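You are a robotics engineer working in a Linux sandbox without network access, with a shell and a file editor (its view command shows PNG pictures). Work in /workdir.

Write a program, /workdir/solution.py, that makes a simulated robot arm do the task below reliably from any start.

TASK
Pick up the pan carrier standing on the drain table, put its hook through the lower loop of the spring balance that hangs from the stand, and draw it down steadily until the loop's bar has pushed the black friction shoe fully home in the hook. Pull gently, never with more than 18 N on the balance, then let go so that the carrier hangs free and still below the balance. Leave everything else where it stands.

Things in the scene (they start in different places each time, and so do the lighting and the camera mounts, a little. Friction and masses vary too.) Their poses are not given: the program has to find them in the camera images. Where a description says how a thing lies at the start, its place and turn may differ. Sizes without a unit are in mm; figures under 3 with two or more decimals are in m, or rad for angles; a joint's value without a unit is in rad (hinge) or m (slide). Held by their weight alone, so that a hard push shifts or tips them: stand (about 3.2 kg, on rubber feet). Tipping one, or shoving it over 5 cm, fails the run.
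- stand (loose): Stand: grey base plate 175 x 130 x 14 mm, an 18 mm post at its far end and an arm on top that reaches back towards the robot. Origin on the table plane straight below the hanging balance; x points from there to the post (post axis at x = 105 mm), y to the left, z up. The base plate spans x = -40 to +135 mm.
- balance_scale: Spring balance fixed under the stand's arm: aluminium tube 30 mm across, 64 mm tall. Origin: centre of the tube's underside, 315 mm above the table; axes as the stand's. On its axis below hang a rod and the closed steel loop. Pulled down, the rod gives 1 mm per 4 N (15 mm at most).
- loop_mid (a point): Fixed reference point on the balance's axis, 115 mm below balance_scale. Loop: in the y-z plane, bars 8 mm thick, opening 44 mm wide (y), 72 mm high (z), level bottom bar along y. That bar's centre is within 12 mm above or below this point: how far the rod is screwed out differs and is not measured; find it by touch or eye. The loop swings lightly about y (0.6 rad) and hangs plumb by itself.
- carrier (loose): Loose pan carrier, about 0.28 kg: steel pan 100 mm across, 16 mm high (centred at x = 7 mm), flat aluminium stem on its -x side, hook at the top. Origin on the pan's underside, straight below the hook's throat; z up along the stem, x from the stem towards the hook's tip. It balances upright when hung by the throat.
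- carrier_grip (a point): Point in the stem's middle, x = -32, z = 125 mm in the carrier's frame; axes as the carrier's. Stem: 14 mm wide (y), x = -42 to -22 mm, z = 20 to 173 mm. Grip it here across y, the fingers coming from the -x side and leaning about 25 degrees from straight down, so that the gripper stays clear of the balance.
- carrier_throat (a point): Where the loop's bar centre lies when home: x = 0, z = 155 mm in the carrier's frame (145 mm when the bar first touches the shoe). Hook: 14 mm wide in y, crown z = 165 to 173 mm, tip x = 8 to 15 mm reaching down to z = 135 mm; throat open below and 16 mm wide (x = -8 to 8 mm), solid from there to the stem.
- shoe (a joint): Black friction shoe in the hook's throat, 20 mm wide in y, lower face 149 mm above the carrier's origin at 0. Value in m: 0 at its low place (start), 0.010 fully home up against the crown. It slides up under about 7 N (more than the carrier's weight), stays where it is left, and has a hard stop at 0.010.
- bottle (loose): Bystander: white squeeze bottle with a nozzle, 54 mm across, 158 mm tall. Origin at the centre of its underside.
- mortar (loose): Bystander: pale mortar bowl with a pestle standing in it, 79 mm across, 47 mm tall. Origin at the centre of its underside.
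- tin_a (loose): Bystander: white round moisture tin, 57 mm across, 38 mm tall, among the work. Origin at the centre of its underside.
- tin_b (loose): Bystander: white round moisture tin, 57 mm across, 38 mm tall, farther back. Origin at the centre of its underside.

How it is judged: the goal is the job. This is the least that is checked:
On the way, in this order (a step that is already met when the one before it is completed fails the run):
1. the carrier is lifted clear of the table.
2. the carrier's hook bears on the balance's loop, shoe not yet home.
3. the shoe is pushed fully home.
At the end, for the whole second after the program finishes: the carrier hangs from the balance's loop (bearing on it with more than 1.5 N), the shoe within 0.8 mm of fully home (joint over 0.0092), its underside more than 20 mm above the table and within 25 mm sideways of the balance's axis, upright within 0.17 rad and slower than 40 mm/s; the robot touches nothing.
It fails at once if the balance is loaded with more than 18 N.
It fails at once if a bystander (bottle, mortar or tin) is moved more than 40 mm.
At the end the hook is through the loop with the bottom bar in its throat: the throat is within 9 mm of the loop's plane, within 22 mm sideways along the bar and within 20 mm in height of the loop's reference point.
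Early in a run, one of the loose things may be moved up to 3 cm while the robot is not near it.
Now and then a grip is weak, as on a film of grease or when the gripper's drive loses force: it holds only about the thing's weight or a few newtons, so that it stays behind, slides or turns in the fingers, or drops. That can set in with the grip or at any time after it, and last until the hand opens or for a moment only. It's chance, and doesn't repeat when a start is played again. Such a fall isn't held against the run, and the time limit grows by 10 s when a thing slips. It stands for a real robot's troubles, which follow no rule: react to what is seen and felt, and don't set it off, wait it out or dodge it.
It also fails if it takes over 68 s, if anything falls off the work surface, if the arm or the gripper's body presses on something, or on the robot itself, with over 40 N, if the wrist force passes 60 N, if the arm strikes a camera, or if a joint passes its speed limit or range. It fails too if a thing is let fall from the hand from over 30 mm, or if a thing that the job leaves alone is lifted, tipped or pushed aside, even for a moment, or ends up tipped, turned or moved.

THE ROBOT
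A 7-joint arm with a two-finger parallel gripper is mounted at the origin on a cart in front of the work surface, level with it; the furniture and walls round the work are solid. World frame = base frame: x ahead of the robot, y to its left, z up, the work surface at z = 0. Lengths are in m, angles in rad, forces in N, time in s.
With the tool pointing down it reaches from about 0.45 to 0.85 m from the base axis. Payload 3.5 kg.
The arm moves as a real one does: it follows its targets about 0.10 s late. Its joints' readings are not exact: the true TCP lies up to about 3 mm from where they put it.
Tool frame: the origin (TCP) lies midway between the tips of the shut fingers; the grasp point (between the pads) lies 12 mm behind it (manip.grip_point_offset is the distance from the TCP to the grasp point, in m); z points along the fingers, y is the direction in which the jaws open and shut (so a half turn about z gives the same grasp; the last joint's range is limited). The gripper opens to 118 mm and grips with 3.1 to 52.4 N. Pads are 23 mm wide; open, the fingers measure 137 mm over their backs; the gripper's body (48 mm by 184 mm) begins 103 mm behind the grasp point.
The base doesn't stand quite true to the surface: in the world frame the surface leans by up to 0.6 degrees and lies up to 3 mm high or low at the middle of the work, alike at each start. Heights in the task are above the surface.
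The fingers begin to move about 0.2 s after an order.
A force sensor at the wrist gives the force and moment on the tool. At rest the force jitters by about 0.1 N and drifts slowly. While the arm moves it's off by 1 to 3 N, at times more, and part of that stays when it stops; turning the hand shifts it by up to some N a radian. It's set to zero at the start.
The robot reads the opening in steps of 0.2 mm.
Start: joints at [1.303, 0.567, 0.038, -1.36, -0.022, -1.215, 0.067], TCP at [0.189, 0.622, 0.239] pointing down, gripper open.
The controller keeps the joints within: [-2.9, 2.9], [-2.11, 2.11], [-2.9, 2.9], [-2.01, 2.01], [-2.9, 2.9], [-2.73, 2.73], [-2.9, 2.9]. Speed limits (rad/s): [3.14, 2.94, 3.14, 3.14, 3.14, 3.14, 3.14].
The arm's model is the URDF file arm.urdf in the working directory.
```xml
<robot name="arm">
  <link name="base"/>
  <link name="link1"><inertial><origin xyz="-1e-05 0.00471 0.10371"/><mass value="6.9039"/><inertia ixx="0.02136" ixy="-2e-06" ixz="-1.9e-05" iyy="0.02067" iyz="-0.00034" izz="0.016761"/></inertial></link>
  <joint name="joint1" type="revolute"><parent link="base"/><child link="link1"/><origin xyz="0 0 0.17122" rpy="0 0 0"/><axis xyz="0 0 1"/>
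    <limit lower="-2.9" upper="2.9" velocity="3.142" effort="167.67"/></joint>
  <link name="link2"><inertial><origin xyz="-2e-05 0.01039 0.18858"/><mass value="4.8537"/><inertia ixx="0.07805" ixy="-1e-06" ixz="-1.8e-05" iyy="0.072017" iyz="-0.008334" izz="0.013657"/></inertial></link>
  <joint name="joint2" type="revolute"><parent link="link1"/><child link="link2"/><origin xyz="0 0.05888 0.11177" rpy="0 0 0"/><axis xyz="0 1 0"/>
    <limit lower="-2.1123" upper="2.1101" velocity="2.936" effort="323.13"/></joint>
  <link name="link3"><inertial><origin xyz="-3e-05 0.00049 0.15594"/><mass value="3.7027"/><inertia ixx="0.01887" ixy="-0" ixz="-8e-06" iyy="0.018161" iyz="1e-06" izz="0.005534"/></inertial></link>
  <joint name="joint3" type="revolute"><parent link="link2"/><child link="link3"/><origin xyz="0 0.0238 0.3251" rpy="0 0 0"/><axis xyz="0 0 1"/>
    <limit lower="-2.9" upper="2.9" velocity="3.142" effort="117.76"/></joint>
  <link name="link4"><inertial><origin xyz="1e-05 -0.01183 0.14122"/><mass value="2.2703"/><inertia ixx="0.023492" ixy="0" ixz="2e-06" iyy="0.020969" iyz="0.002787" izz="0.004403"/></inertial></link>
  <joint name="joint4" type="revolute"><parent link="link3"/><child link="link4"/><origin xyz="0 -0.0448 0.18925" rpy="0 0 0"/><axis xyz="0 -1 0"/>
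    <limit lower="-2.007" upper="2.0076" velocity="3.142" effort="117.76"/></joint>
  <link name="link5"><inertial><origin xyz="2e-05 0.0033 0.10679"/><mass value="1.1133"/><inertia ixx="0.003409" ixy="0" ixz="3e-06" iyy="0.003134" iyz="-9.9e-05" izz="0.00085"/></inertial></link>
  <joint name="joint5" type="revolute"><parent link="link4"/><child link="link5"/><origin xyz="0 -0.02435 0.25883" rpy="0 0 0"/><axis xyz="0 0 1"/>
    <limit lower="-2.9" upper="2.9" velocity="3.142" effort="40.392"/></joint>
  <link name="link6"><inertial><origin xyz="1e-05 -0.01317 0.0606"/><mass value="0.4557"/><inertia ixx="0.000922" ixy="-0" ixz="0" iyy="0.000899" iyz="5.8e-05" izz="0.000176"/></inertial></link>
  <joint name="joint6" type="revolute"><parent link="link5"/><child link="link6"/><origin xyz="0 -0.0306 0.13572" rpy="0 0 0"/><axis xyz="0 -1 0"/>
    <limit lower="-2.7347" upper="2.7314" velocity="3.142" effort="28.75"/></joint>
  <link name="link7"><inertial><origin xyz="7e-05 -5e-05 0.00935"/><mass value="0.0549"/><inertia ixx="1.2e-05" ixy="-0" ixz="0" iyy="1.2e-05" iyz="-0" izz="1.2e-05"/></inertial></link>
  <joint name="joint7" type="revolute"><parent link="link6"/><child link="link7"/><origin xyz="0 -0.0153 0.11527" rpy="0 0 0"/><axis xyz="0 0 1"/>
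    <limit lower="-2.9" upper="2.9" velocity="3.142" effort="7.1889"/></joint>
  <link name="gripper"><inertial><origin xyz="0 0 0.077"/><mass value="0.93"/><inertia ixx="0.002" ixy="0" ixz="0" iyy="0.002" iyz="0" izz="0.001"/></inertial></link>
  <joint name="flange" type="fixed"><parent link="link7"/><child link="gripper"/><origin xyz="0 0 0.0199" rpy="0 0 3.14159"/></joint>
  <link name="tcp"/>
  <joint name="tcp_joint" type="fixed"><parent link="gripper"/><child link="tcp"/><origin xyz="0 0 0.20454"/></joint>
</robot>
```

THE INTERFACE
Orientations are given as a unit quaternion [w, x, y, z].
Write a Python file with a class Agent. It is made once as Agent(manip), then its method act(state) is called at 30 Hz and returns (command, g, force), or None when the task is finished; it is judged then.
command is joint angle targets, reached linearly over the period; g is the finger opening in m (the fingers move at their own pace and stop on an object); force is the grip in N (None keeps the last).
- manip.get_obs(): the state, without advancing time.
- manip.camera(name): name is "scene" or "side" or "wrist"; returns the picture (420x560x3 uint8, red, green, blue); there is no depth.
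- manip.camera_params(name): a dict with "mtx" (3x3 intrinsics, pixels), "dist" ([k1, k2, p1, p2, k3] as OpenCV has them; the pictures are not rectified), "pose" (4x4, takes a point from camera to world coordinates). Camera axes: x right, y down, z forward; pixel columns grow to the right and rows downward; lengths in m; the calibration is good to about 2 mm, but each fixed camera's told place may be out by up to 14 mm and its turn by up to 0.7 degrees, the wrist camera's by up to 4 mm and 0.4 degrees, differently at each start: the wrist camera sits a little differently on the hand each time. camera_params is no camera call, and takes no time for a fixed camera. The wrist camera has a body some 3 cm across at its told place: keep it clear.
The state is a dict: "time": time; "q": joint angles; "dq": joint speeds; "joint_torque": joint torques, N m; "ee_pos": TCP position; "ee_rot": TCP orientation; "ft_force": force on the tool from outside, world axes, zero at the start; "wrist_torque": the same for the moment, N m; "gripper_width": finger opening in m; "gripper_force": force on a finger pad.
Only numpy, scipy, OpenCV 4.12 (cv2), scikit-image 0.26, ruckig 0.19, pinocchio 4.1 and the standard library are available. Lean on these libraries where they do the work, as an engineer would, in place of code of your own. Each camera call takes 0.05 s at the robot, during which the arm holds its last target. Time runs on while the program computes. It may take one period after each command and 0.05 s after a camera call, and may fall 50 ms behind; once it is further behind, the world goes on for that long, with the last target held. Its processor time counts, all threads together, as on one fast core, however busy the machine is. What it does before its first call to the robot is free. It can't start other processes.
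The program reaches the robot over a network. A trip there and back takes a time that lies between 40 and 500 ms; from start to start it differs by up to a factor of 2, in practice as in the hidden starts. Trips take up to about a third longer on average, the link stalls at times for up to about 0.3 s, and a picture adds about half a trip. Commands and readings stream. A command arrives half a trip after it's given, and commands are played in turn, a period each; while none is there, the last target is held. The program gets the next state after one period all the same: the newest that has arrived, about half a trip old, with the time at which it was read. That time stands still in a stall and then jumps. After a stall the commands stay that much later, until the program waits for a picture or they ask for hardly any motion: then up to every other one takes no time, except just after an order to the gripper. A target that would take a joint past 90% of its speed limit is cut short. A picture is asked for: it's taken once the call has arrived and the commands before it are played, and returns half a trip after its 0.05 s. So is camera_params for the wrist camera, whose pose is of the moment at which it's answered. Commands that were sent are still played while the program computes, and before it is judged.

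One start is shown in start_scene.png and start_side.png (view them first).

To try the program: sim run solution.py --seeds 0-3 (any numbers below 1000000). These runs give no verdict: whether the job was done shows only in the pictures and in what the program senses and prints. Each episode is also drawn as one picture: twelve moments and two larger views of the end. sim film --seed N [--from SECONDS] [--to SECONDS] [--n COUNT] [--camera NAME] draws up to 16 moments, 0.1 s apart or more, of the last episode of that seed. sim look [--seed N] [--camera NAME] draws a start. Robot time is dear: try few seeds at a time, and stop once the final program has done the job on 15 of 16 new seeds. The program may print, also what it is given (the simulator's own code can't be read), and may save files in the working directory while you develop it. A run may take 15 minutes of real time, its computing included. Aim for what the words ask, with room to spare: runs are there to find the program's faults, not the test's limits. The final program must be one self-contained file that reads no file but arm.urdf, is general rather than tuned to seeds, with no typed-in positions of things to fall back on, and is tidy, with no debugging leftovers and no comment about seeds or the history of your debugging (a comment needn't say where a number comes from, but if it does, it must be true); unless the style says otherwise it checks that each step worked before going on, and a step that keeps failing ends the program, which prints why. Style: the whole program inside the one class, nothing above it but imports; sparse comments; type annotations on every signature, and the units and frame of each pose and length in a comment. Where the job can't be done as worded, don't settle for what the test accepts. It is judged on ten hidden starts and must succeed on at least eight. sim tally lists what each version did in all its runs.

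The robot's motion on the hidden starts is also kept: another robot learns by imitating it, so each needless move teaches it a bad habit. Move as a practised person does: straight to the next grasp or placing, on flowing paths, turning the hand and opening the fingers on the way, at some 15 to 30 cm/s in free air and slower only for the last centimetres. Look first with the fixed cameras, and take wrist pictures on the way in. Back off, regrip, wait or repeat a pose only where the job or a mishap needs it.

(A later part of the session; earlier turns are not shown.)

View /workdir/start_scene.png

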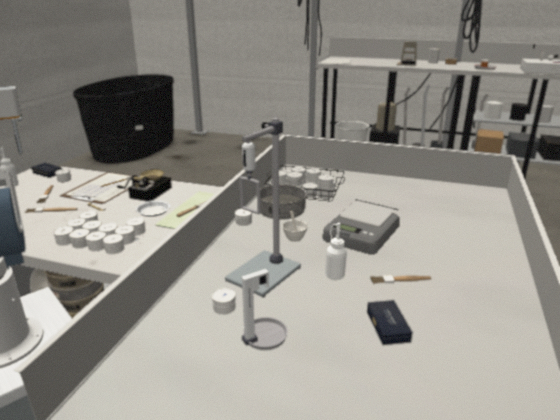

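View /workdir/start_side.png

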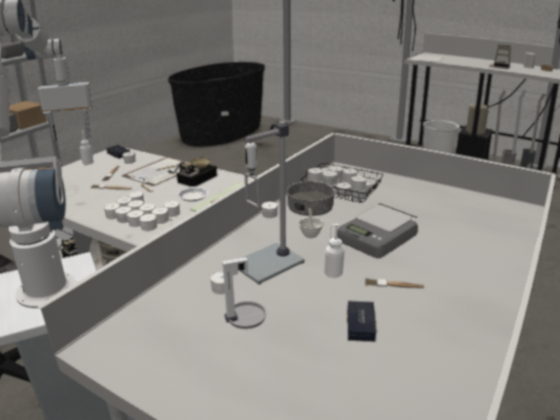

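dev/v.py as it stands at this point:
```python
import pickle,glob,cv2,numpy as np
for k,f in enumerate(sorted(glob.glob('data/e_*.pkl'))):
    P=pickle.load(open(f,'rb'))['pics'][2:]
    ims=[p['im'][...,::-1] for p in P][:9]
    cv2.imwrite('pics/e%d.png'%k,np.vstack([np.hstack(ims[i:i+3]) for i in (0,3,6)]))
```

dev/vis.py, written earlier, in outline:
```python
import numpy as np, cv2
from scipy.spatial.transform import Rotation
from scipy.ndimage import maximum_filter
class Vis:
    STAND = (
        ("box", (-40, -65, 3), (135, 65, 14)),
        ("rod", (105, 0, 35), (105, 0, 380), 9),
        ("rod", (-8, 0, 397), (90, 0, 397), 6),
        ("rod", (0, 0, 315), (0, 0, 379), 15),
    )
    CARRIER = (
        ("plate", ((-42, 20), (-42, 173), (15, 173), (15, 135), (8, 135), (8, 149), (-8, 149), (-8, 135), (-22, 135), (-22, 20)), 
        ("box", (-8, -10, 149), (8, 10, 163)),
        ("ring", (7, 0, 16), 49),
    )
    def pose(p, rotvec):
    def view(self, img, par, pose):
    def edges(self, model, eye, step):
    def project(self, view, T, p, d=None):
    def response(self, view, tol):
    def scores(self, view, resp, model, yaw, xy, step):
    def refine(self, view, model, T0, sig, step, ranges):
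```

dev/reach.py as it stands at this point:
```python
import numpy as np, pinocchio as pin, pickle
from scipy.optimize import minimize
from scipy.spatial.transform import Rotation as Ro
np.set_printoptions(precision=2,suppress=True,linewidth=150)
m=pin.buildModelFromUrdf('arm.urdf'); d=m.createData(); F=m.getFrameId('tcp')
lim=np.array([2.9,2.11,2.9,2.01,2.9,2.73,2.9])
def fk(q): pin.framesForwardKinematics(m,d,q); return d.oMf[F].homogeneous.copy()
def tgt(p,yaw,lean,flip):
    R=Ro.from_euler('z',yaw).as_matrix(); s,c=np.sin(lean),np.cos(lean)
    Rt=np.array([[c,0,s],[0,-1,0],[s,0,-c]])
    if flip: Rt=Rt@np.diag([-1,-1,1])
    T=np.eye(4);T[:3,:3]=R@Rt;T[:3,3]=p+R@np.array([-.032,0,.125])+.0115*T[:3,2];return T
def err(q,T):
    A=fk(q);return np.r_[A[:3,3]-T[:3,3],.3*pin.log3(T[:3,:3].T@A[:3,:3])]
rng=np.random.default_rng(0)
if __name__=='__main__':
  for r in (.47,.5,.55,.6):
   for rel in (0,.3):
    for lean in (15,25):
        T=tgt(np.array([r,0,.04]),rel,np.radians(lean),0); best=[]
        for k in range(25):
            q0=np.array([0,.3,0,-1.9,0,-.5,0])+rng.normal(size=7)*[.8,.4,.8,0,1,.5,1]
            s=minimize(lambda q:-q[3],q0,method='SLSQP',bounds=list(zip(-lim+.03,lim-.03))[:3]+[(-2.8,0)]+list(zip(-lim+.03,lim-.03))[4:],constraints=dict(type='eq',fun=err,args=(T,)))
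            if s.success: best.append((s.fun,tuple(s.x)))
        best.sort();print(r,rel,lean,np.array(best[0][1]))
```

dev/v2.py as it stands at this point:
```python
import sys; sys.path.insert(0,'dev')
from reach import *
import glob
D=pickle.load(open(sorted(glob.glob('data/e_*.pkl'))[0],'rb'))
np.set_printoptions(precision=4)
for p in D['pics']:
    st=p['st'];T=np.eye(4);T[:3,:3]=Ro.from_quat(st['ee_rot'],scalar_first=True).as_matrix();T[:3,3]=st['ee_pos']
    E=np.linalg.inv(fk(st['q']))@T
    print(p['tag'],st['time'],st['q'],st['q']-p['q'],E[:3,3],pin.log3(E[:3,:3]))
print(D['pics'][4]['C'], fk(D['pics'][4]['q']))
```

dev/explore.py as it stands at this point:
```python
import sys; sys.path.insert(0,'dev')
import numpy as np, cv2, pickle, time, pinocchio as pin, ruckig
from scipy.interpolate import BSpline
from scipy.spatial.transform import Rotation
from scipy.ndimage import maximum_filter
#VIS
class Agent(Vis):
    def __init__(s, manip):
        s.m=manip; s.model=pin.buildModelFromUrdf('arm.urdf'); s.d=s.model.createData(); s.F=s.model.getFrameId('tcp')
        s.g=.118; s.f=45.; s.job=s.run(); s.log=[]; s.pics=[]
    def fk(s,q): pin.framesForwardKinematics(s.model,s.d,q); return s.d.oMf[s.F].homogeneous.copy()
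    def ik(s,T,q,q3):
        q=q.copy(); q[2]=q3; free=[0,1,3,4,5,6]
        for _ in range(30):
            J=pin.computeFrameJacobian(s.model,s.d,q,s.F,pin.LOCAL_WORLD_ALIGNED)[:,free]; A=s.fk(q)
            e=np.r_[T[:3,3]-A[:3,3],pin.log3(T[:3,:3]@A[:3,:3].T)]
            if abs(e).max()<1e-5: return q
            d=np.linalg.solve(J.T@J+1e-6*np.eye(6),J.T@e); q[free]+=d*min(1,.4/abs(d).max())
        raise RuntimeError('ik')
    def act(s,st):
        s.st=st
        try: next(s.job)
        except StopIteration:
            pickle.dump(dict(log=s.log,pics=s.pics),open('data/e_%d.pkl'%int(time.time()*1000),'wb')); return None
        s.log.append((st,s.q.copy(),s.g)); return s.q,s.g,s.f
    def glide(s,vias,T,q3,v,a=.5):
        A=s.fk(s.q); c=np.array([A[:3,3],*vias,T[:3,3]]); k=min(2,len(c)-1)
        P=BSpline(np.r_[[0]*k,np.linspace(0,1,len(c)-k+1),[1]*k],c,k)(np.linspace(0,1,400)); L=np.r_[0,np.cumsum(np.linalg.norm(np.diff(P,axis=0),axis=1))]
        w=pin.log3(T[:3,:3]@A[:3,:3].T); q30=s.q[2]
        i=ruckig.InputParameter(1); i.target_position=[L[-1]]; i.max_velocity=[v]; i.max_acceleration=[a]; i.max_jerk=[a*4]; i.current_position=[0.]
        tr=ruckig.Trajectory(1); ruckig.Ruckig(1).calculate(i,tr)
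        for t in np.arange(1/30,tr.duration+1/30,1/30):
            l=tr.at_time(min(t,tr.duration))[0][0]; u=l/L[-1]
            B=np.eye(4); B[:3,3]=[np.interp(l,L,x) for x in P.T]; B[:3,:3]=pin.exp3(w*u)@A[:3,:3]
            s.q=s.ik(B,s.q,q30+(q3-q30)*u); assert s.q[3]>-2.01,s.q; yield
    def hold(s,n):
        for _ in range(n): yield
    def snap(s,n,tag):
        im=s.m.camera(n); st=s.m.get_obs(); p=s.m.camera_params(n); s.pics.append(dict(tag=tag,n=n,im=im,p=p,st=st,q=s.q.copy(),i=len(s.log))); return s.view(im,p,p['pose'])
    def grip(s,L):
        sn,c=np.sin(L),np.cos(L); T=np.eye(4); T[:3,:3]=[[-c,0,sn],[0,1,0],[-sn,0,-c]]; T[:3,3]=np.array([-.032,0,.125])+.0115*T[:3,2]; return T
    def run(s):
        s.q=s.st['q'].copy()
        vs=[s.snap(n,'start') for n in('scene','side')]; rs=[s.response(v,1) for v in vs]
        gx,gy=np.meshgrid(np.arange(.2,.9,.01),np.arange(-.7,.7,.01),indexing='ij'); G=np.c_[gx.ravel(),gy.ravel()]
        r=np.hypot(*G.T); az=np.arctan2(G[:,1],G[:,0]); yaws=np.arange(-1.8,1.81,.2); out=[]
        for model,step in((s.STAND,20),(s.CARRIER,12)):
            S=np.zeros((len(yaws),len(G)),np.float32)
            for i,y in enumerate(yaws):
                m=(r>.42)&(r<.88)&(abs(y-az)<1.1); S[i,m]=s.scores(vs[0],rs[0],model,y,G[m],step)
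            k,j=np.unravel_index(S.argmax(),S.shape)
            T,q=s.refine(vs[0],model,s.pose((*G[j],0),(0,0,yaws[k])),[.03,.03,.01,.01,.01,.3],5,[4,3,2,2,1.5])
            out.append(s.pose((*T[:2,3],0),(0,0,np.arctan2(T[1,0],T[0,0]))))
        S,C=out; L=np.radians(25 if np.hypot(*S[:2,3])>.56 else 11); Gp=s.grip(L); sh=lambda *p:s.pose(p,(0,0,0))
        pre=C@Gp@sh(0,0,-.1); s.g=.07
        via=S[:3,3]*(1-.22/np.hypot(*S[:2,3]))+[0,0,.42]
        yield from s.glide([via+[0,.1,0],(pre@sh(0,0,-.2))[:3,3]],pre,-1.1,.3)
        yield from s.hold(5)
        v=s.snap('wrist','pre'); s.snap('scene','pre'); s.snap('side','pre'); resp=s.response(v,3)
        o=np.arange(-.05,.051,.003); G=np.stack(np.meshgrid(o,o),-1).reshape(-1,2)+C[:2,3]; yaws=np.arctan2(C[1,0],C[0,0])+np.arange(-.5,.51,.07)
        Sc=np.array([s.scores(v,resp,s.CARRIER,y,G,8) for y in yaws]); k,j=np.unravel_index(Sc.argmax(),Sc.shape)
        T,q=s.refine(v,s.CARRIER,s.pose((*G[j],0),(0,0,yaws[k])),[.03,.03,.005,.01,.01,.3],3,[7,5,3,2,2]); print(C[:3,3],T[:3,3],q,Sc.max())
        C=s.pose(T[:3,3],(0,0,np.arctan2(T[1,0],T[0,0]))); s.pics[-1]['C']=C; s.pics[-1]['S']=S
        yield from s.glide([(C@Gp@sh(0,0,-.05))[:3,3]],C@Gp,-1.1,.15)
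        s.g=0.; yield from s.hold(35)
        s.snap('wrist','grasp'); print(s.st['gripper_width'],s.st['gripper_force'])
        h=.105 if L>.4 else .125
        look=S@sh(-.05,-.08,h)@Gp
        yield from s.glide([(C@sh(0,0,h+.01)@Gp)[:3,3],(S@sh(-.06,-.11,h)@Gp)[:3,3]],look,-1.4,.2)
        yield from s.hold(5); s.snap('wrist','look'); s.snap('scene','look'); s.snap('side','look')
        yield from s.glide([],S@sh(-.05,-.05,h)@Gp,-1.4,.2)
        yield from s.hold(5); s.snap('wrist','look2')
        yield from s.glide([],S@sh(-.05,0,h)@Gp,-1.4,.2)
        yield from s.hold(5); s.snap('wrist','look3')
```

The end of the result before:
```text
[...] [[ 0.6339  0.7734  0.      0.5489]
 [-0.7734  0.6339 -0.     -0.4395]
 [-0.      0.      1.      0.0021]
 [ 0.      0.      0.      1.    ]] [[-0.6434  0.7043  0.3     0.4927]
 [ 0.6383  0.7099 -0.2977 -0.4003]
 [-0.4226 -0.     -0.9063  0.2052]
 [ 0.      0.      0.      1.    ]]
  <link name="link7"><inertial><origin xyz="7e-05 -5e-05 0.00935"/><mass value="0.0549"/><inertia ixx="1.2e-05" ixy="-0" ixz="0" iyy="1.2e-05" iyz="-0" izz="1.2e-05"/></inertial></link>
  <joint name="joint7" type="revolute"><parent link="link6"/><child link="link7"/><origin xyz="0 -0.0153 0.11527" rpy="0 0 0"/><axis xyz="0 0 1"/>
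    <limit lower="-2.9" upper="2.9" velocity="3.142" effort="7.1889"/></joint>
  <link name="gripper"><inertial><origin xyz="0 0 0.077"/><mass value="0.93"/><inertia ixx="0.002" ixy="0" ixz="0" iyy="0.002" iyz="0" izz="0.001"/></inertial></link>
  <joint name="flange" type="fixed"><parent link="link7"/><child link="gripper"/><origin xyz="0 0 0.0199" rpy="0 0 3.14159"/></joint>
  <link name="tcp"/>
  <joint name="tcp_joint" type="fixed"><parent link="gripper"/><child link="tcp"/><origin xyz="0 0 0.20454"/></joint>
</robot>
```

```bash
cd /workdir; rm data/e_*; python - <<'E'
s=open('/workdir/dev/explore.py').read()
s=s.replace("w=pin.log3(T[:3,:3]@A[:3,:3].T); q30","hd=lambda X:(np.arctan2(-X[1,0],-X[0,0])-np.arctan2(X[1,3],X[0,3])+np.pi/2)%(2*np.pi)+np.arctan2(X[1,3],X[0,3]); turn=np.array([0,0,hd(T)-hd(A)]); w=pin.log3(pin.exp3(-turn)@T[:3,:3]@A[:3,:3].T); q30")
s=s.replace("B[:3,:3]=pin.exp3(w*u)","B[:3,:3]=pin.exp3(turn*u)@pin.exp3(w*u)").replace("assert s.q[3]>-2.01,s.q","assert (abs(s.q)<[2.9,2.11,2.9,2.01,2.9,2.73,2.9]).all(),s.q")
open('/workdir/dev/explore.py','w').write(s)
s=s.replace('#VIS',open('/workdir/dev/vis.py').read());open('/workdir/dev/explore_run.py','w').write(s)
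E
sim run dev/explore_run.py --seeds 0; sim run dev/explore_run.py --seeds 7; python dev/v.py
```

View /workdir/pics/e0.png

```text
seed 0: ran (17.72 s, 0.3 s of it while the program computed)
  peaks (forces smoothed over 0.04 s; joint_speed as a share of its limit): {'wrist_N': 4.0, 'joint_speed': 0.25}
  printed:
    [ 0.54191639 -0.44914229  0.        ] [ 0.55215066 -0.43804381 -0.00283987] 0.6552039469270408 0.63816047
    0.013872 44.997124671936035
seed 0 drawn, picture: /workdir/pics/film_15_0.png
1 run
seed 7: ran (16.71 s, 0.28 s of it while the program computed)
  peaks (forces smoothed over 0.04 s; joint_speed as a share of its limit): {'wrist_N': 4.03, 'joint_speed': 0.31}
  printed:
    [ 0.45231154 -0.41642632  0.        ] [ 0.45458036 -0.42527616 -0.00422202] 0.5439750201404184 0.63261086
    0.013872 44.98656928539276
seed 7 drawn, picture: /workdir/pics/film_16_7.png
1 run
```

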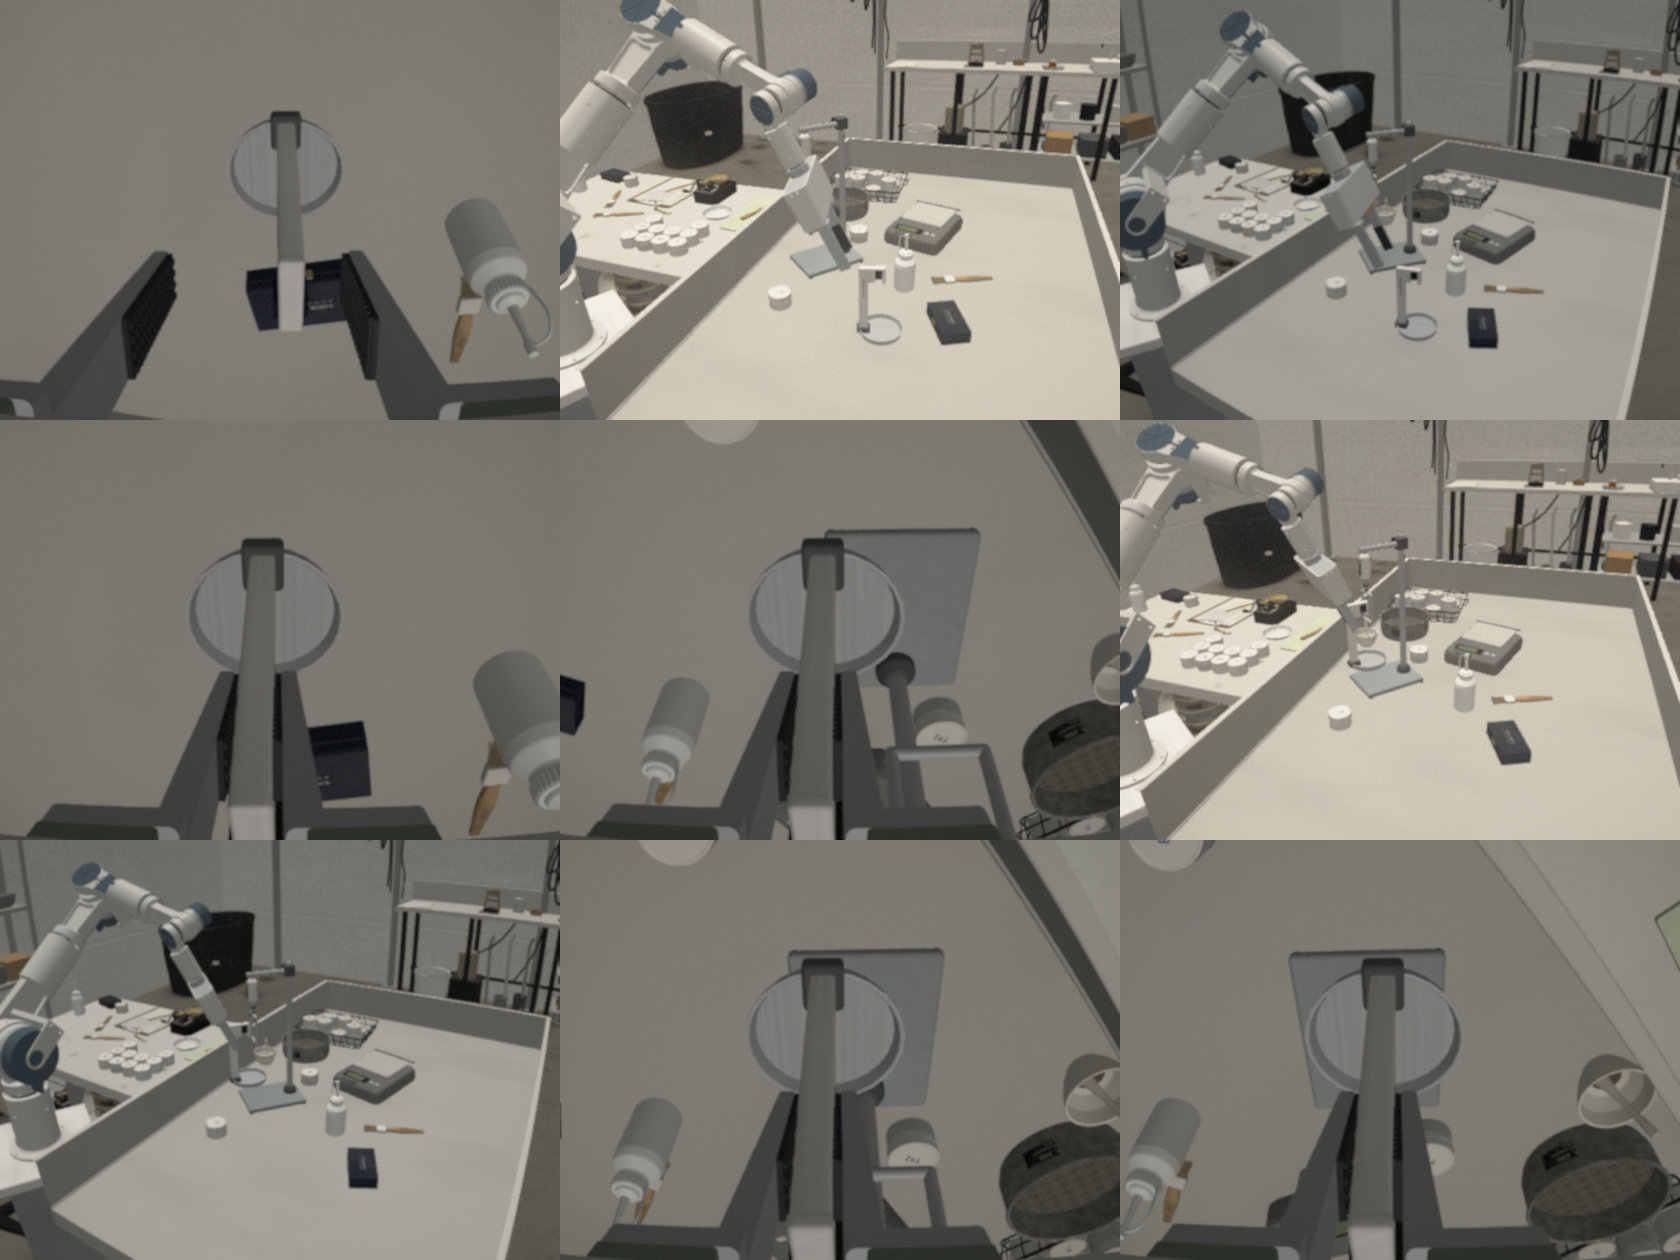

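```bash
cd /workdir; cat > dev/v3.py <<'E'
import sys,pickle,glob; sys.path.insert(0,'dev')
from vis import *
V=Vis();rows=[]
for f in sorted(glob.glob('data/e_*.pkl')):
    P=pickle.load(open(f,'rb'))['pics']; C=P[4]['C'];S=P[4]['S']
    p=P[2]; v=V.view(p['im'],p['p'],p['p']['pose'])
    im=cv2.resize(v['img'],None,fx=4,fy=4,interpolation=cv2.INTER_CUBIC); V.draw(v,V.CARRIER,C,im,4)
    a=im[360:1400,820:1420]
    p=P[6]; v=V.view(p['im'],p['p'],p['p']['pose'])
    im=cv2.resize(v['img'],None,fx=3.25,fy=3.25,interpolation=cv2.INTER_CUBIC)
    rows.append(np.hstack([a,im[325:1365,500:1700]]))
cv2.imwrite('pics/a.png',cv2.convertScaleAbs(np.vstack(rows)[...,::-1],alpha=1.4))
import matplotlib
E
python dev/v3.py
```

View /workdir/pics/a.png

View /workdir/pics/film_16_7.png

```text
Traceback (most recent call last):
  File "/workdir/dev/v3.py", line 13, in <module>
    import matplotlib
ModuleNotFoundError: No module named 'matplotlib'
```

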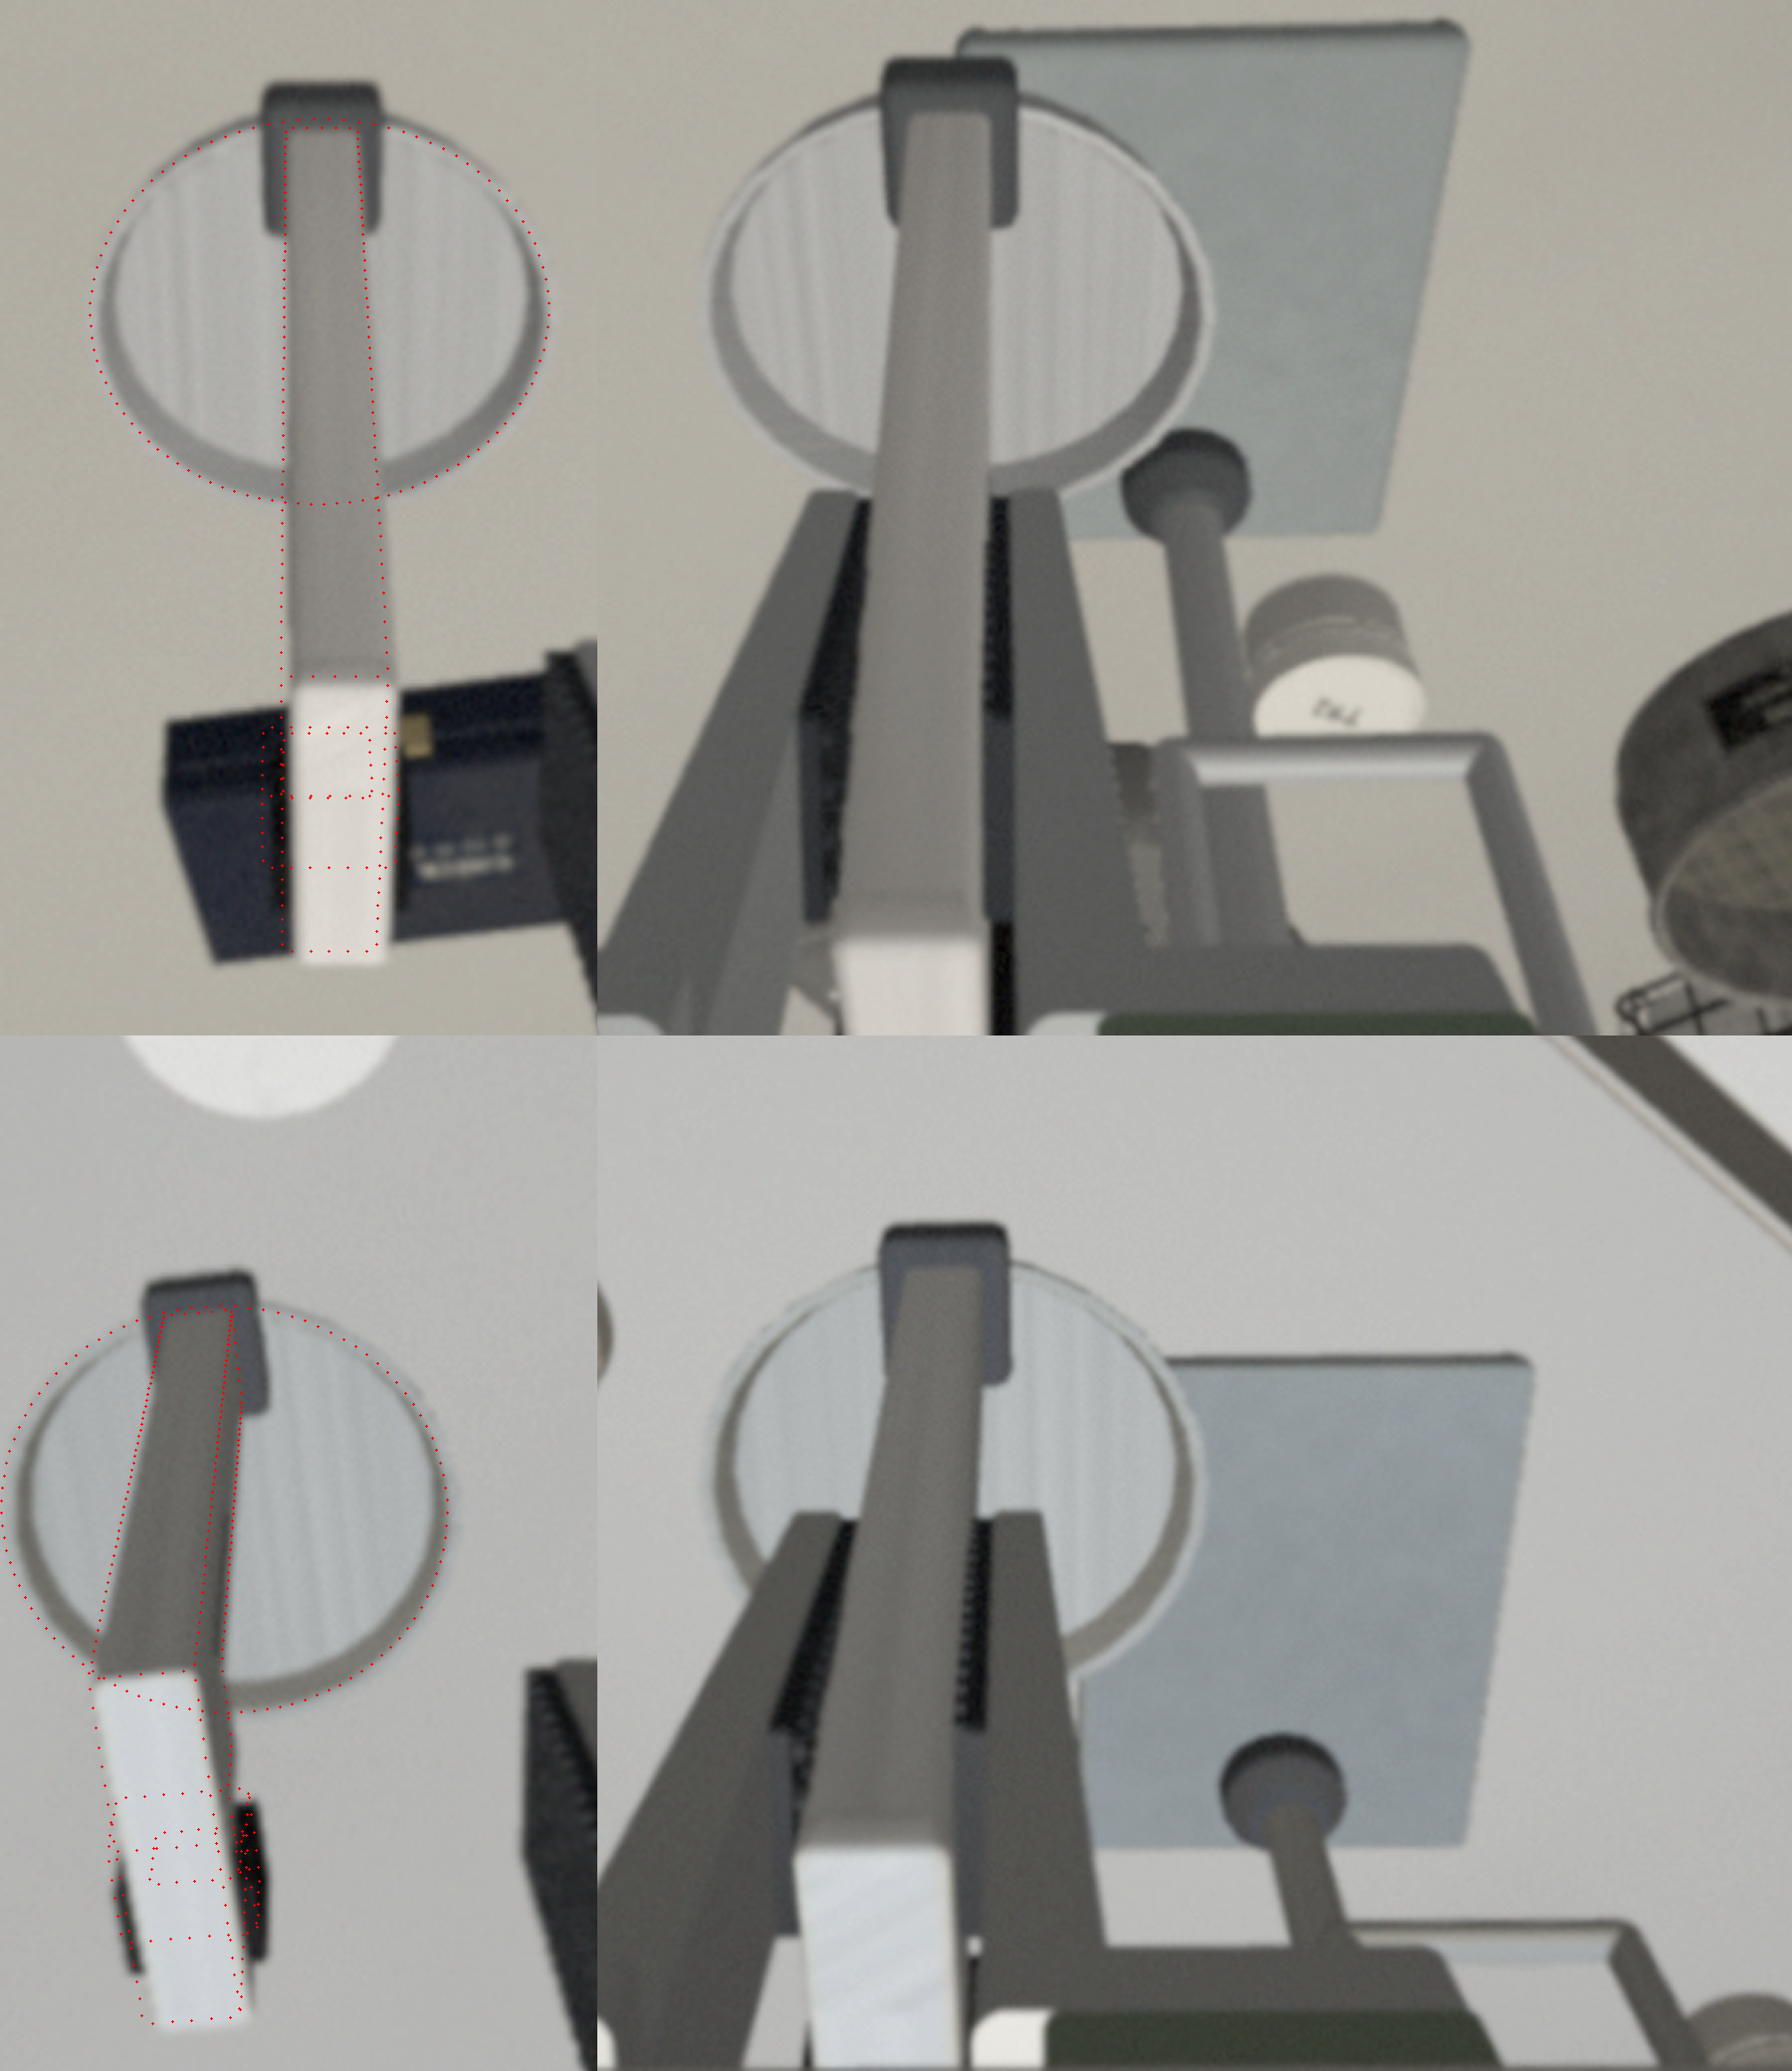

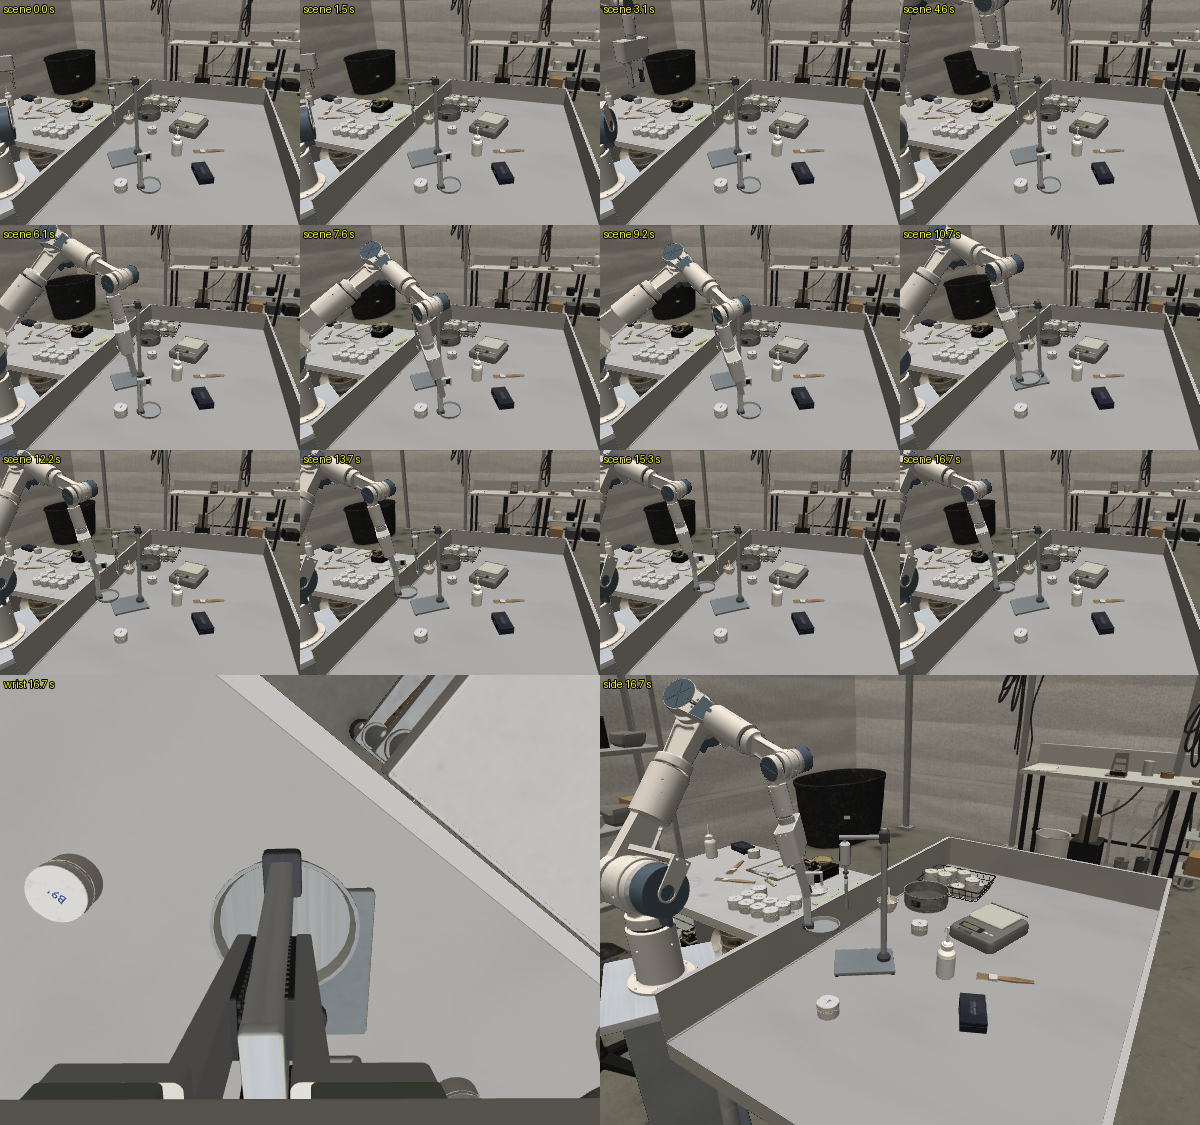

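```bash
cd /workdir; cat > dev/v2.py <<'E'
import sys; sys.path.insert(0,'dev')
from reach import *
import glob
np.set_printoptions(precision=2,linewidth=200)
for f in sorted(glob.glob('data/e_*.pkl')):
  D=pickle.load(open(f,'rb'))
  for p in D['pics']:
    st=p['st'];print(p['tag'],p['n'],st['time'],(st['ee_pos']-fk(p['q'])[:3,3])*1000,(p['p']['pose'][:3,3]-fk(st['q'])[:3]@[.0700942,.0102342,-.1834836,1])*1000 if p['n']=='wrist' else '')
  for i,(st,q,g) in enumerate(D['log']):
    if i%6==0 and i>100: print(i,'%.2f'%st['time'],st['ee_pos']*1000,(st['ee_pos']-fk(q)[:3,3])*1000,st['ft_force'],st['wrist_torque'],g,'%.4f %.1f'%(st['gripper_width'],st['gripper_force']))
E
python dev/v2.py
```

```text
start scene 0.1917 [ 0.03 -0.01 -0.03] 
start side 0.5167 [ 0.01 -0.02 -0.03] 
pre wrist 6.05 [ 0.11 -0.02  0.76] [ 0.1   0.09 -0.44]
pre scene 6.4833 [0.03 0.05 0.05] 
pre side 6.7833 [ 0.02  0.03 -0.  ] 
grasp wrist 9.5917 [ 0.    0.07 -0.11] [-0.   -0.01 -0.01]
look wrist 12.55 [-0.15 -0.23  0.35] [ 0.02  0.   -0.11]
look scene 13.0333 [ 0.08 -0.16 -0.02] 
look side 13.2667 [ 0.06 -0.17 -0.03] 
look2 wrist 14.5833 [ 0.07  0.49 -0.07] [ 0.   -0.02 -0.  ]
look3 wrist 16.1833 [-0.32  0.26 -0.18] [0.18 0.02 0.06]
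102 4.17 [ 418.9  -128.49  404.05] [-10.74  93.62  14.58] [ -4.71 -12.56  -1.69] [-0.56  0.32 -0.13] 0.07 0.0700 0.0
108 4.38 [ 423.37 -187.41  397.28] [-14.77  89.21  31.06] [-6.99 -9.44 -1.73] [-0.48  0.42 -0.14] 0.07 0.0700 0.0
114 4.58 [ 432.82 -247.61  381.86] [-17.44  76.21  50.39] [-6.97 -9.29 -2.31] [-0.37  0.51 -0.15] 0.07 0.0700 0.0
120 4.78 [ 444.32 -297.5   355.6 ] [-20.88  63.45  68.1 ] [-8.08 -8.57 -1.91] [-0.27  0.56 -0.15] 0.07 0.0700 0.0
126 4.97 [ 458.53 -340.29  316.14] [-20.9   44.4   71.12] [-7.05 -6.36 -2.53] [-0.09  0.54 -0.12] 0.07 0.0700 0.0
132 5.17 [ 471.24 -373.24  272.28] [-17.51  22.94  55.28] [-7.59 -6.3  -3.63] [-0.02  0.52 -0.14] 0.07 0.0700 0.0
138 5.37 [ 483.72 -391.08  233.72] [-8.64  8.9  27.64] [-6.6  -3.54 -2.85] [ 0.1   0.47 -0.12] 0.07 0.0700 0.0
144 5.58 [ 490.98 -399.04  211.78] [-1.67  1.22  6.57] [-6.03 -2.97 -2.93] [ 0.16  0.43 -0.09] 0.07 0.0700 0.0
150 6.88 [ 492.67 -400.24  205.22] [-0.03  0.02  0.1 ] [-5.88 -2.72 -3.  ] [ 0.19  0.42 -0.1 ] 0.07 0.0700 0.0
156 7.08 [ 492.66 -400.25  205.2 ] [-2.9   0.49  5.59] [-5.84 -2.65 -2.99] [ 0.17  0.42 -0.11] 0.07 0.0700 0.0
162 7.24 [ 493.37 -400.13  204.3 ] [-12.15   2.96  24.85] [-5.69 -2.51 -3.07] [ 0.18  0.42 -0.09] 0.07 0.0700 0.0
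168 7.47 [ 501.03 -398.5   188.99] [-16.51   9.36  36.39] [-5.92 -2.42 -2.31] [ 0.18  0.4  -0.08] 0.07 0.0700 0.0
174 7.65 [ 508.33 -400.48  166.02] [-19.26  13.75  39.01] [-6.49 -3.09 -2.8 ] [ 0.18  0.42 -0.09] 0.07 0.0700 0.0
180 7.87 [ 520.15 -407.15  138.28] [-12.21  11.23  24.91] [-5.71 -2.65 -2.33] [ 0.18  0.4  -0.09] 0.07 0.0700 0.0
186 8.07 [ 528.37 -415.34  116.22] [-4.54  3.57  4.48] [-5.73 -2.8  -3.41] [ 0.16  0.42 -0.11] 0.07 0.0700 0.0
192 8.28 [ 532.   -418.5   111.27] [-0.9   0.41 -0.47] [-6.13 -3.04 -2.75] [ 0.16  0.42 -0.11] 0.0 0.0700 0.0
198 8.47 [ 532.64 -418.87  111.56] [-0.26  0.04 -0.17] [-6.27 -3.1  -2.42] [ 0.17  0.42 -0.1 ] 0.0 0.0700 0.0
204 8.67 [ 532.79 -418.93  111.63] [-0.12 -0.02 -0.11] [-6.26 -3.11 -2.63] [ 0.16  0.43 -0.1 ] 0.0 0.0392 0.0
210 8.86 [ 532.89 -418.83  111.61] [-0.01  0.08 -0.13] [-6.3  -2.91 -3.87] [ 0.22  0.54 -0.09] 0.0 0.0139 45.0
216 9.07 [ 532.91 -418.83  111.64] [ 0.    0.07 -0.1 ] [-6.27 -2.93 -3.74] [ 0.19  0.56 -0.11] 0.0 0.0139 45.0
222 9.28 [ 532.91 -418.83  111.63] [ 0.01  0.08 -0.12] [-6.29 -2.85 -3.66] [ 0.2   0.56 -0.11] 0.0 0.0139 45.0
228 9.94 [ 532.89 -418.85  111.64] [-0.01  0.01 -4.33] [-6.24 -2.94 -3.77] [ 0.2   0.56 -0.11] 0.0 0.0139 45.0
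234 10.14 [ 532.81 -418.48  111.92] [ -0.04  -1.19 -24.8 ] [-6.14 -2.74 -5.78] [ 0.42  0.74 -0.12] 0.0 0.0139 45.0
240 10.34 [ 532.75 -417.82  121.33] [  0.27 -10.62 -50.43] [-6.4  -3.15 -7.11] [ 0.44  0.73 -0.1 ] 0.0 0.0139 45.0
246 10.53 [ 530.58 -417.46  149.24] [ -1.01 -35.29 -53.2 ] [-6.54 -4.26 -5.89] [ 0.31  0.75 -0.14] 0.0 0.0139 45.0
252 10.73 [ 530.83 -400.77  187.73] [  0.54 -54.78 -31.07] [-6.63 -4.47 -5.88] [ 0.3   0.81 -0.15] 0.0 0.0139 45.0
258 10.94 [ 534.94 -367.29  215.6 ] [  6.08 -60.94  -7.66] [-6.23 -4.58 -5.85] [ 0.26  0.78 -0.13] 0.0 0.0139 45.0
264 11.14 [ 532.76 -328.51  225.65] [  5.01 -62.12   3.4 ] [-7.49 -4.35 -5.28] [ 0.23  0.79 -0.13] 0.0 0.0139 45.0
270 11.35 [ 530.4  -286.83  226.13] [  2.43 -60.43   4.99] [-7.51 -4.74 -5.65] [ 0.19  0.87 -0.13] 0.0 0.0139 45.0
276 11.53 [ 529.88 -250.06  225.58] [ -0.73 -62.77   5.41] [-7.17 -5.43 -6.08] [ 0.12  0.88 -0.14] 0.0 0.0139 45.0
282 11.73 [ 531.22 -209.92  226.75] [ -5.   -50.76   7.1 ] [-6.57 -6.34 -5.46] [ 0.06  0.91 -0.14] 0.0 0.0139 45.0
288 11.93 [ 535.05 -174.5   225.69] [ -5.12 -24.56   6.11] [-6.72 -5.83 -5.68] [ 0.08  0.93 -0.12] 0.0 0.0139 45.0
294 12.13 [ 539.74 -152.9   222.12] [-0.71 -3.43  2.54] [-7.03 -5.45 -6.23] [ 0.07  0.92 -0.12] 0.0 0.0139 45.0
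300 13.37 [ 540.51 -149.64  219.53] [-0.01 -0.49 -0.05] [-6.91 -5.76 -5.69] [-0.03  0.9  -0.13] 0.0 0.0139 45.0
306 13.55 [ 540.5  -149.63  219.53] [-1.73 -8.21 -0.05] [-6.89 -5.78 -5.73] [-0.01  0.9  -0.15] 0.0 0.0139 45.0
312 13.76 [ 541.57 -144.82  219.41] [ -3.82 -17.7   -0.17] [-6.99 -6.55 -5.96] [-0.09  0.91 -0.17] 0.0 0.0139 45.0
318 13.96 [ 544.58 -131.12  219.23] [ -2.31 -10.76  -0.35] [-8.28 -5.72 -5.23] [-0.01  0.94 -0.14] 0.0 0.0139 45.0
324 14.16 [ 546.8  -120.88  219.43] [-0.14 -0.7  -0.15] [-7.16 -5.28 -5.78] [ 0.03  0.91 -0.12] 0.0 0.0139 45.0
330 14.87 [ 546.99 -119.75  219.5 ] [-0.12 -0.34 -0.08] [-7.37 -6.05 -5.92] [-0.02  0.93 -0.15] 0.0 0.0139 45.0
336 15.06 [ 546.98 -119.82  219.53] [ -2.47 -11.01  -0.05] [-7.37 -5.98 -5.84] [-0.02  0.93 -0.15] 0.0 0.0139 45.0
342 15.27 [ 547.56 -117.49  219.7 ] [ -6.37 -28.88   0.12] [-7.42 -6.55 -5.97] [-0.08  0.94 -0.18] 0.0 0.0139 45.0
348 15.47 [ 551.01 -100.24  219.92] [ -6.2  -26.46   0.34] [-7.5  -5.99 -5.91] [-0.02  0.93 -0.15] 0.0 0.0139 45.0
354 15.67 [553.95 -79.65 218.55] [-3.79 -8.28 -1.02] [-6.47 -5.48 -6.35] [ 0.04  0.9  -0.12] 0.0 0.0139 45.0
start scene 0.1583 [-0.03  0.02  0.02] 
start side 0.4 [ 0.01  0.02 -0.01] 
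pre wrist 5.7917 [ 0.2  -0.13  1.01] [ 0.07  0.08 -0.37]
pre scene 6.1333 [ 0.06 -0.    0.14] 
pre side 6.375 [0.04 0.02 0.03] 
grasp wrist 9.1083 [-0.04 -0.32  0.04] [-0.    0.01 -0.01]
look wrist 11.925 [0.02 0.13 0.27] [ 0.02  0.03 -0.17]
look scene 12.3 [0.04 0.11 0.04] 
look side 12.4917 [0.05 0.09 0.02] 
look2 wrist 13.725 [ 0.21  0.31 -0.03] [-0.03 -0.02  0.01]
look3 wrist 15.1833 [-0.3   0.34  0.38] [ 0.15  0.11 -0.3 ]
102 4.02 [ 304.99 -140.35  412.55] [-33.96 104.35   6.54] [-4.01 -1.85 -0.34] [-0.14  0.16 -0.05] 0.07 0.0700 0.0
108 4.22 [ 322.53 -199.15  412.04] [-35.7   98.08  27.2 ] [-4.5  -1.62  0.26] [-0.11  0.18 -0.05] 0.07 0.0700 0.0
114 4.41 [ 340.4  -250.01  402.58] [-36.32  90.54  54.48] [-4.12 -1.58  0.3 ] [-0.08  0.2  -0.05] 0.07 0.0700 0.0
120 4.61 [ 360.07 -301.21  378.95] [-32.38  68.71  79.78] [-5.13  0.37  0.18] [-0.06  0.22 -0.04] 0.07 0.0700 0.0
126 4.82 [ 380.91 -345.09  339.94] [-22.26  39.28  87.05] [-4.87  0.5   0.41] [-0.03  0.23 -0.05] 0.07 0.0700 0.0
132 5.02 [ 397.53 -372.15  291.46] [-11.18  17.32  68.07] [-3.39  1.25  0.11] [ 0.05  0.19 -0.03] 0.07 0.0700 0.0
138 5.22 [ 404.77 -386.36  247.59] [-5.78  4.38 35.  ] [-3.15  0.1  -0.56] [ 0.06  0.2  -0.04] 0.07 0.0700 0.0
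144 5.42 [ 409.39 -390.51  221.72] [-1.29  0.3   9.84] [-2.54  1.39 -0.81] [ 0.1   0.19 -0.03] 0.07 0.0700 0.0
150 6.51 [ 410.68 -390.81  211.88] [-0.04  0.1   0.32] [-2.96  1.31 -0.01] [ 0.1   0.19 -0.02] 0.07 0.0700 0.0
156 6.70 [ 410.74 -390.78  211.82] [-1.3   2.66  8.4 ] [-2.92  1.32  0.13] [ 0.1   0.19 -0.02] 0.07 0.0700 0.0
162 6.91 [ 413.52 -390.55  207.43] [-2.4   9.45 27.64] [-3.    1.69  0.27] [ 0.12  0.19 -0.03] 0.07 0.0700 0.0
168 7.10 [ 416.59 -395.89  188.59] [-4.16 10.49 37.67] [-3.28  1.41  0.56] [ 0.1   0.21 -0.03] 0.07 0.0700 0.0
174 7.31 [ 420.81 -403.19  158.59] [-4.53  7.38 34.59] [-2.72  1.37  0.29] [ 0.09  0.2  -0.02] 0.07 0.0700 0.0
180 7.51 [ 425.26 -408.14  130.09] [-2.37  3.83 19.32] [-3.63  0.96 -0.44] [ 0.09  0.21 -0.03] 0.07 0.0700 0.0
186 7.71 [ 427.55 -410.8   111.92] [-0.3   1.28  2.42] [-3.07  1.21 -0.38] [ 0.08  0.22 -0.02] 0.0 0.0700 0.0
192 7.91 [ 428.08 -411.82  109.53] [0.22 0.26 0.04] [-3.01  1.37 -0.33] [ 0.09  0.2  -0.02] 0.0 0.0700 0.0
198 8.10 [ 427.94 -412.03  109.55] [0.09 0.06 0.06] [-3.02  1.35 -0.33] [ 0.09  0.2  -0.04] 0.0 0.0636 0.0
204 8.30 [ 427.86 -412.14  109.55] [ 0.   -0.06  0.06] [-3.14  1.09 -0.48] [ 0.09  0.2  -0.02] 0.0 0.0202 0.0
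210 8.50 [ 427.8  -412.39  109.52] [-0.06 -0.31  0.03] [-2.91  1.2  -2.71] [ 0.14  0.36 -0.03] 0.0 0.0139 45.0
216 8.70 [ 427.81 -412.39  109.54] [-0.04 -0.31  0.05] [-2.95  0.99 -2.6 ] [ 0.13  0.35 -0.04] 0.0 0.0139 45.0
222 9.28 [ 427.81 -412.39  109.53] [-0.04 -0.3  -0.07] [-2.95  0.97 -2.69] [ 0.13  0.35 -0.02] 0.0 0.0139 45.0
228 9.47 [ 427.81 -412.38  109.52] [-0.01 -0.34 -6.29] [-2.93  1.03 -2.63] [ 0.13  0.35 -0.02] 0.0 0.0139 45.0
234 9.66 [ 427.62 -412.59  109.73] [  0.39  -1.75 -30.11] [-2.93  1.57 -3.15] [ 0.24  0.4  -0.01] 0.0 0.0139 45.0
240 9.88 [ 422.65 -412.82  126.86] [ -1.39  -8.25 -50.21] [-2.76  1.03 -3.71] [ 0.12  0.41 -0.03] 0.0 0.0139 45.0
246 10.07 [ 423.83 -408.74  162.9 ] [  7.87 -20.06 -49.7 ] [-2.9   0.53 -4.08] [ 0.13  0.35 -0.04] 0.0 0.0139 45.0
252 10.28 [ 418.9  -395.42  202.71] [ 17.4  -35.21 -33.16] [-3.42  0.99 -3.57] [ 0.17  0.43 -0.02] 0.0 0.0139 45.0
258 10.47 [ 409.76 -372.46  233.14] [ 26.07 -47.31  -8.44] [-2.91  0.41 -3.17] [ 0.14  0.37 -0.05] 0.0 0.0139 45.0
264 10.68 [ 392.43 -335.69  244.38] [ 25.42 -46.86   3.96] [-3.5   1.49 -2.21] [ 0.16  0.36 -0.01] 0.0 0.0139 45.0
270 10.87 [ 375.6  -301.25  243.82] [ 20.07 -49.7    4.47] [-3.39  1.06 -3.03] [ 0.14  0.41 -0.03] 0.0 0.0139 45.0
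276 11.08 [ 360.68 -260.97  242.54] [  4.67 -37.18   3.77] [-3.37  1.3  -3.83] [ 0.15  0.44 -0.03] 0.0 0.0139 45.0
282 11.28 [ 357.48 -229.34  241.99] [ -3.04 -13.75   3.28] [-3.58  1.56 -2.75] [ 0.22  0.44 -0.01] 0.0 0.0139 45.0
288 11.37 [ 359.31 -220.03  242.29] [-1.5  -4.78  3.58] [-3.07  2.16 -3.56] [0.28 0.36 0.01] 0.0 0.0139 45.0
294 12.57 [ 360.86 -215.16  238.73] [-0.09 -0.21  0.02] [-2.99  0.89 -3.23] [ 0.15  0.39 -0.03] 0.0 0.0139 45.0
300 12.78 [ 360.84 -215.21  238.73] [-3.18 -7.55  0.02] [-2.94  0.87 -3.27] [ 0.16  0.38 -0.02] 0.0 0.0139 45.0
306 12.97 [ 362.94 -211.61  238.33] [ -6.77 -17.44  -0.38] [-3.77  1.15 -2.89] [ 0.1   0.42 -0.05] 0.0 0.0139 45.0
312 13.17 [ 368.67 -197.73  237.5 ] [-3.75 -9.94 -1.21] [-3.24  1.34 -2.99] [ 0.17  0.39 -0.03] 0.0 0.0139 45.0
318 13.36 [ 372.59 -188.    238.28] [ 0.11 -0.39 -0.43] [-3.22  1.46 -3.29] [ 0.2   0.37 -0.02] 0.0 0.0139 45.0
324 13.93 [ 372.66 -187.31  238.71] [-0.13 -0.42 -0.01] [-3.27  0.96 -3.07] [ 0.16  0.39 -0.03] 0.0 0.0139 45.0
330 14.13 [ 372.62 -187.32  238.72] [ -4.39 -10.44   0.01] [-3.33  0.87 -3.15] [ 0.15  0.4  -0.03] 0.0 0.0139 45.0
336 14.32 [ 374.64 -182.65  238.77] [-10.43 -24.82   0.06] [-3.8   0.23 -3.1 ] [ 0.08  0.42 -0.05] 0.0 0.0139 45.0
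342 14.54 [ 383.05 -162.49  238.73] [ -7.93 -18.65   0.02] [-3.04  0.87 -3.6 ] [ 0.15  0.38 -0.03] 0.0 0.0139 45.0
348 14.72 [ 389.66 -146.4   238.97] [-2.28 -4.84  0.26] [-3.21  1.3  -3.07] [ 0.19  0.36 -0.02] 0.0 0.0139 45.0
```

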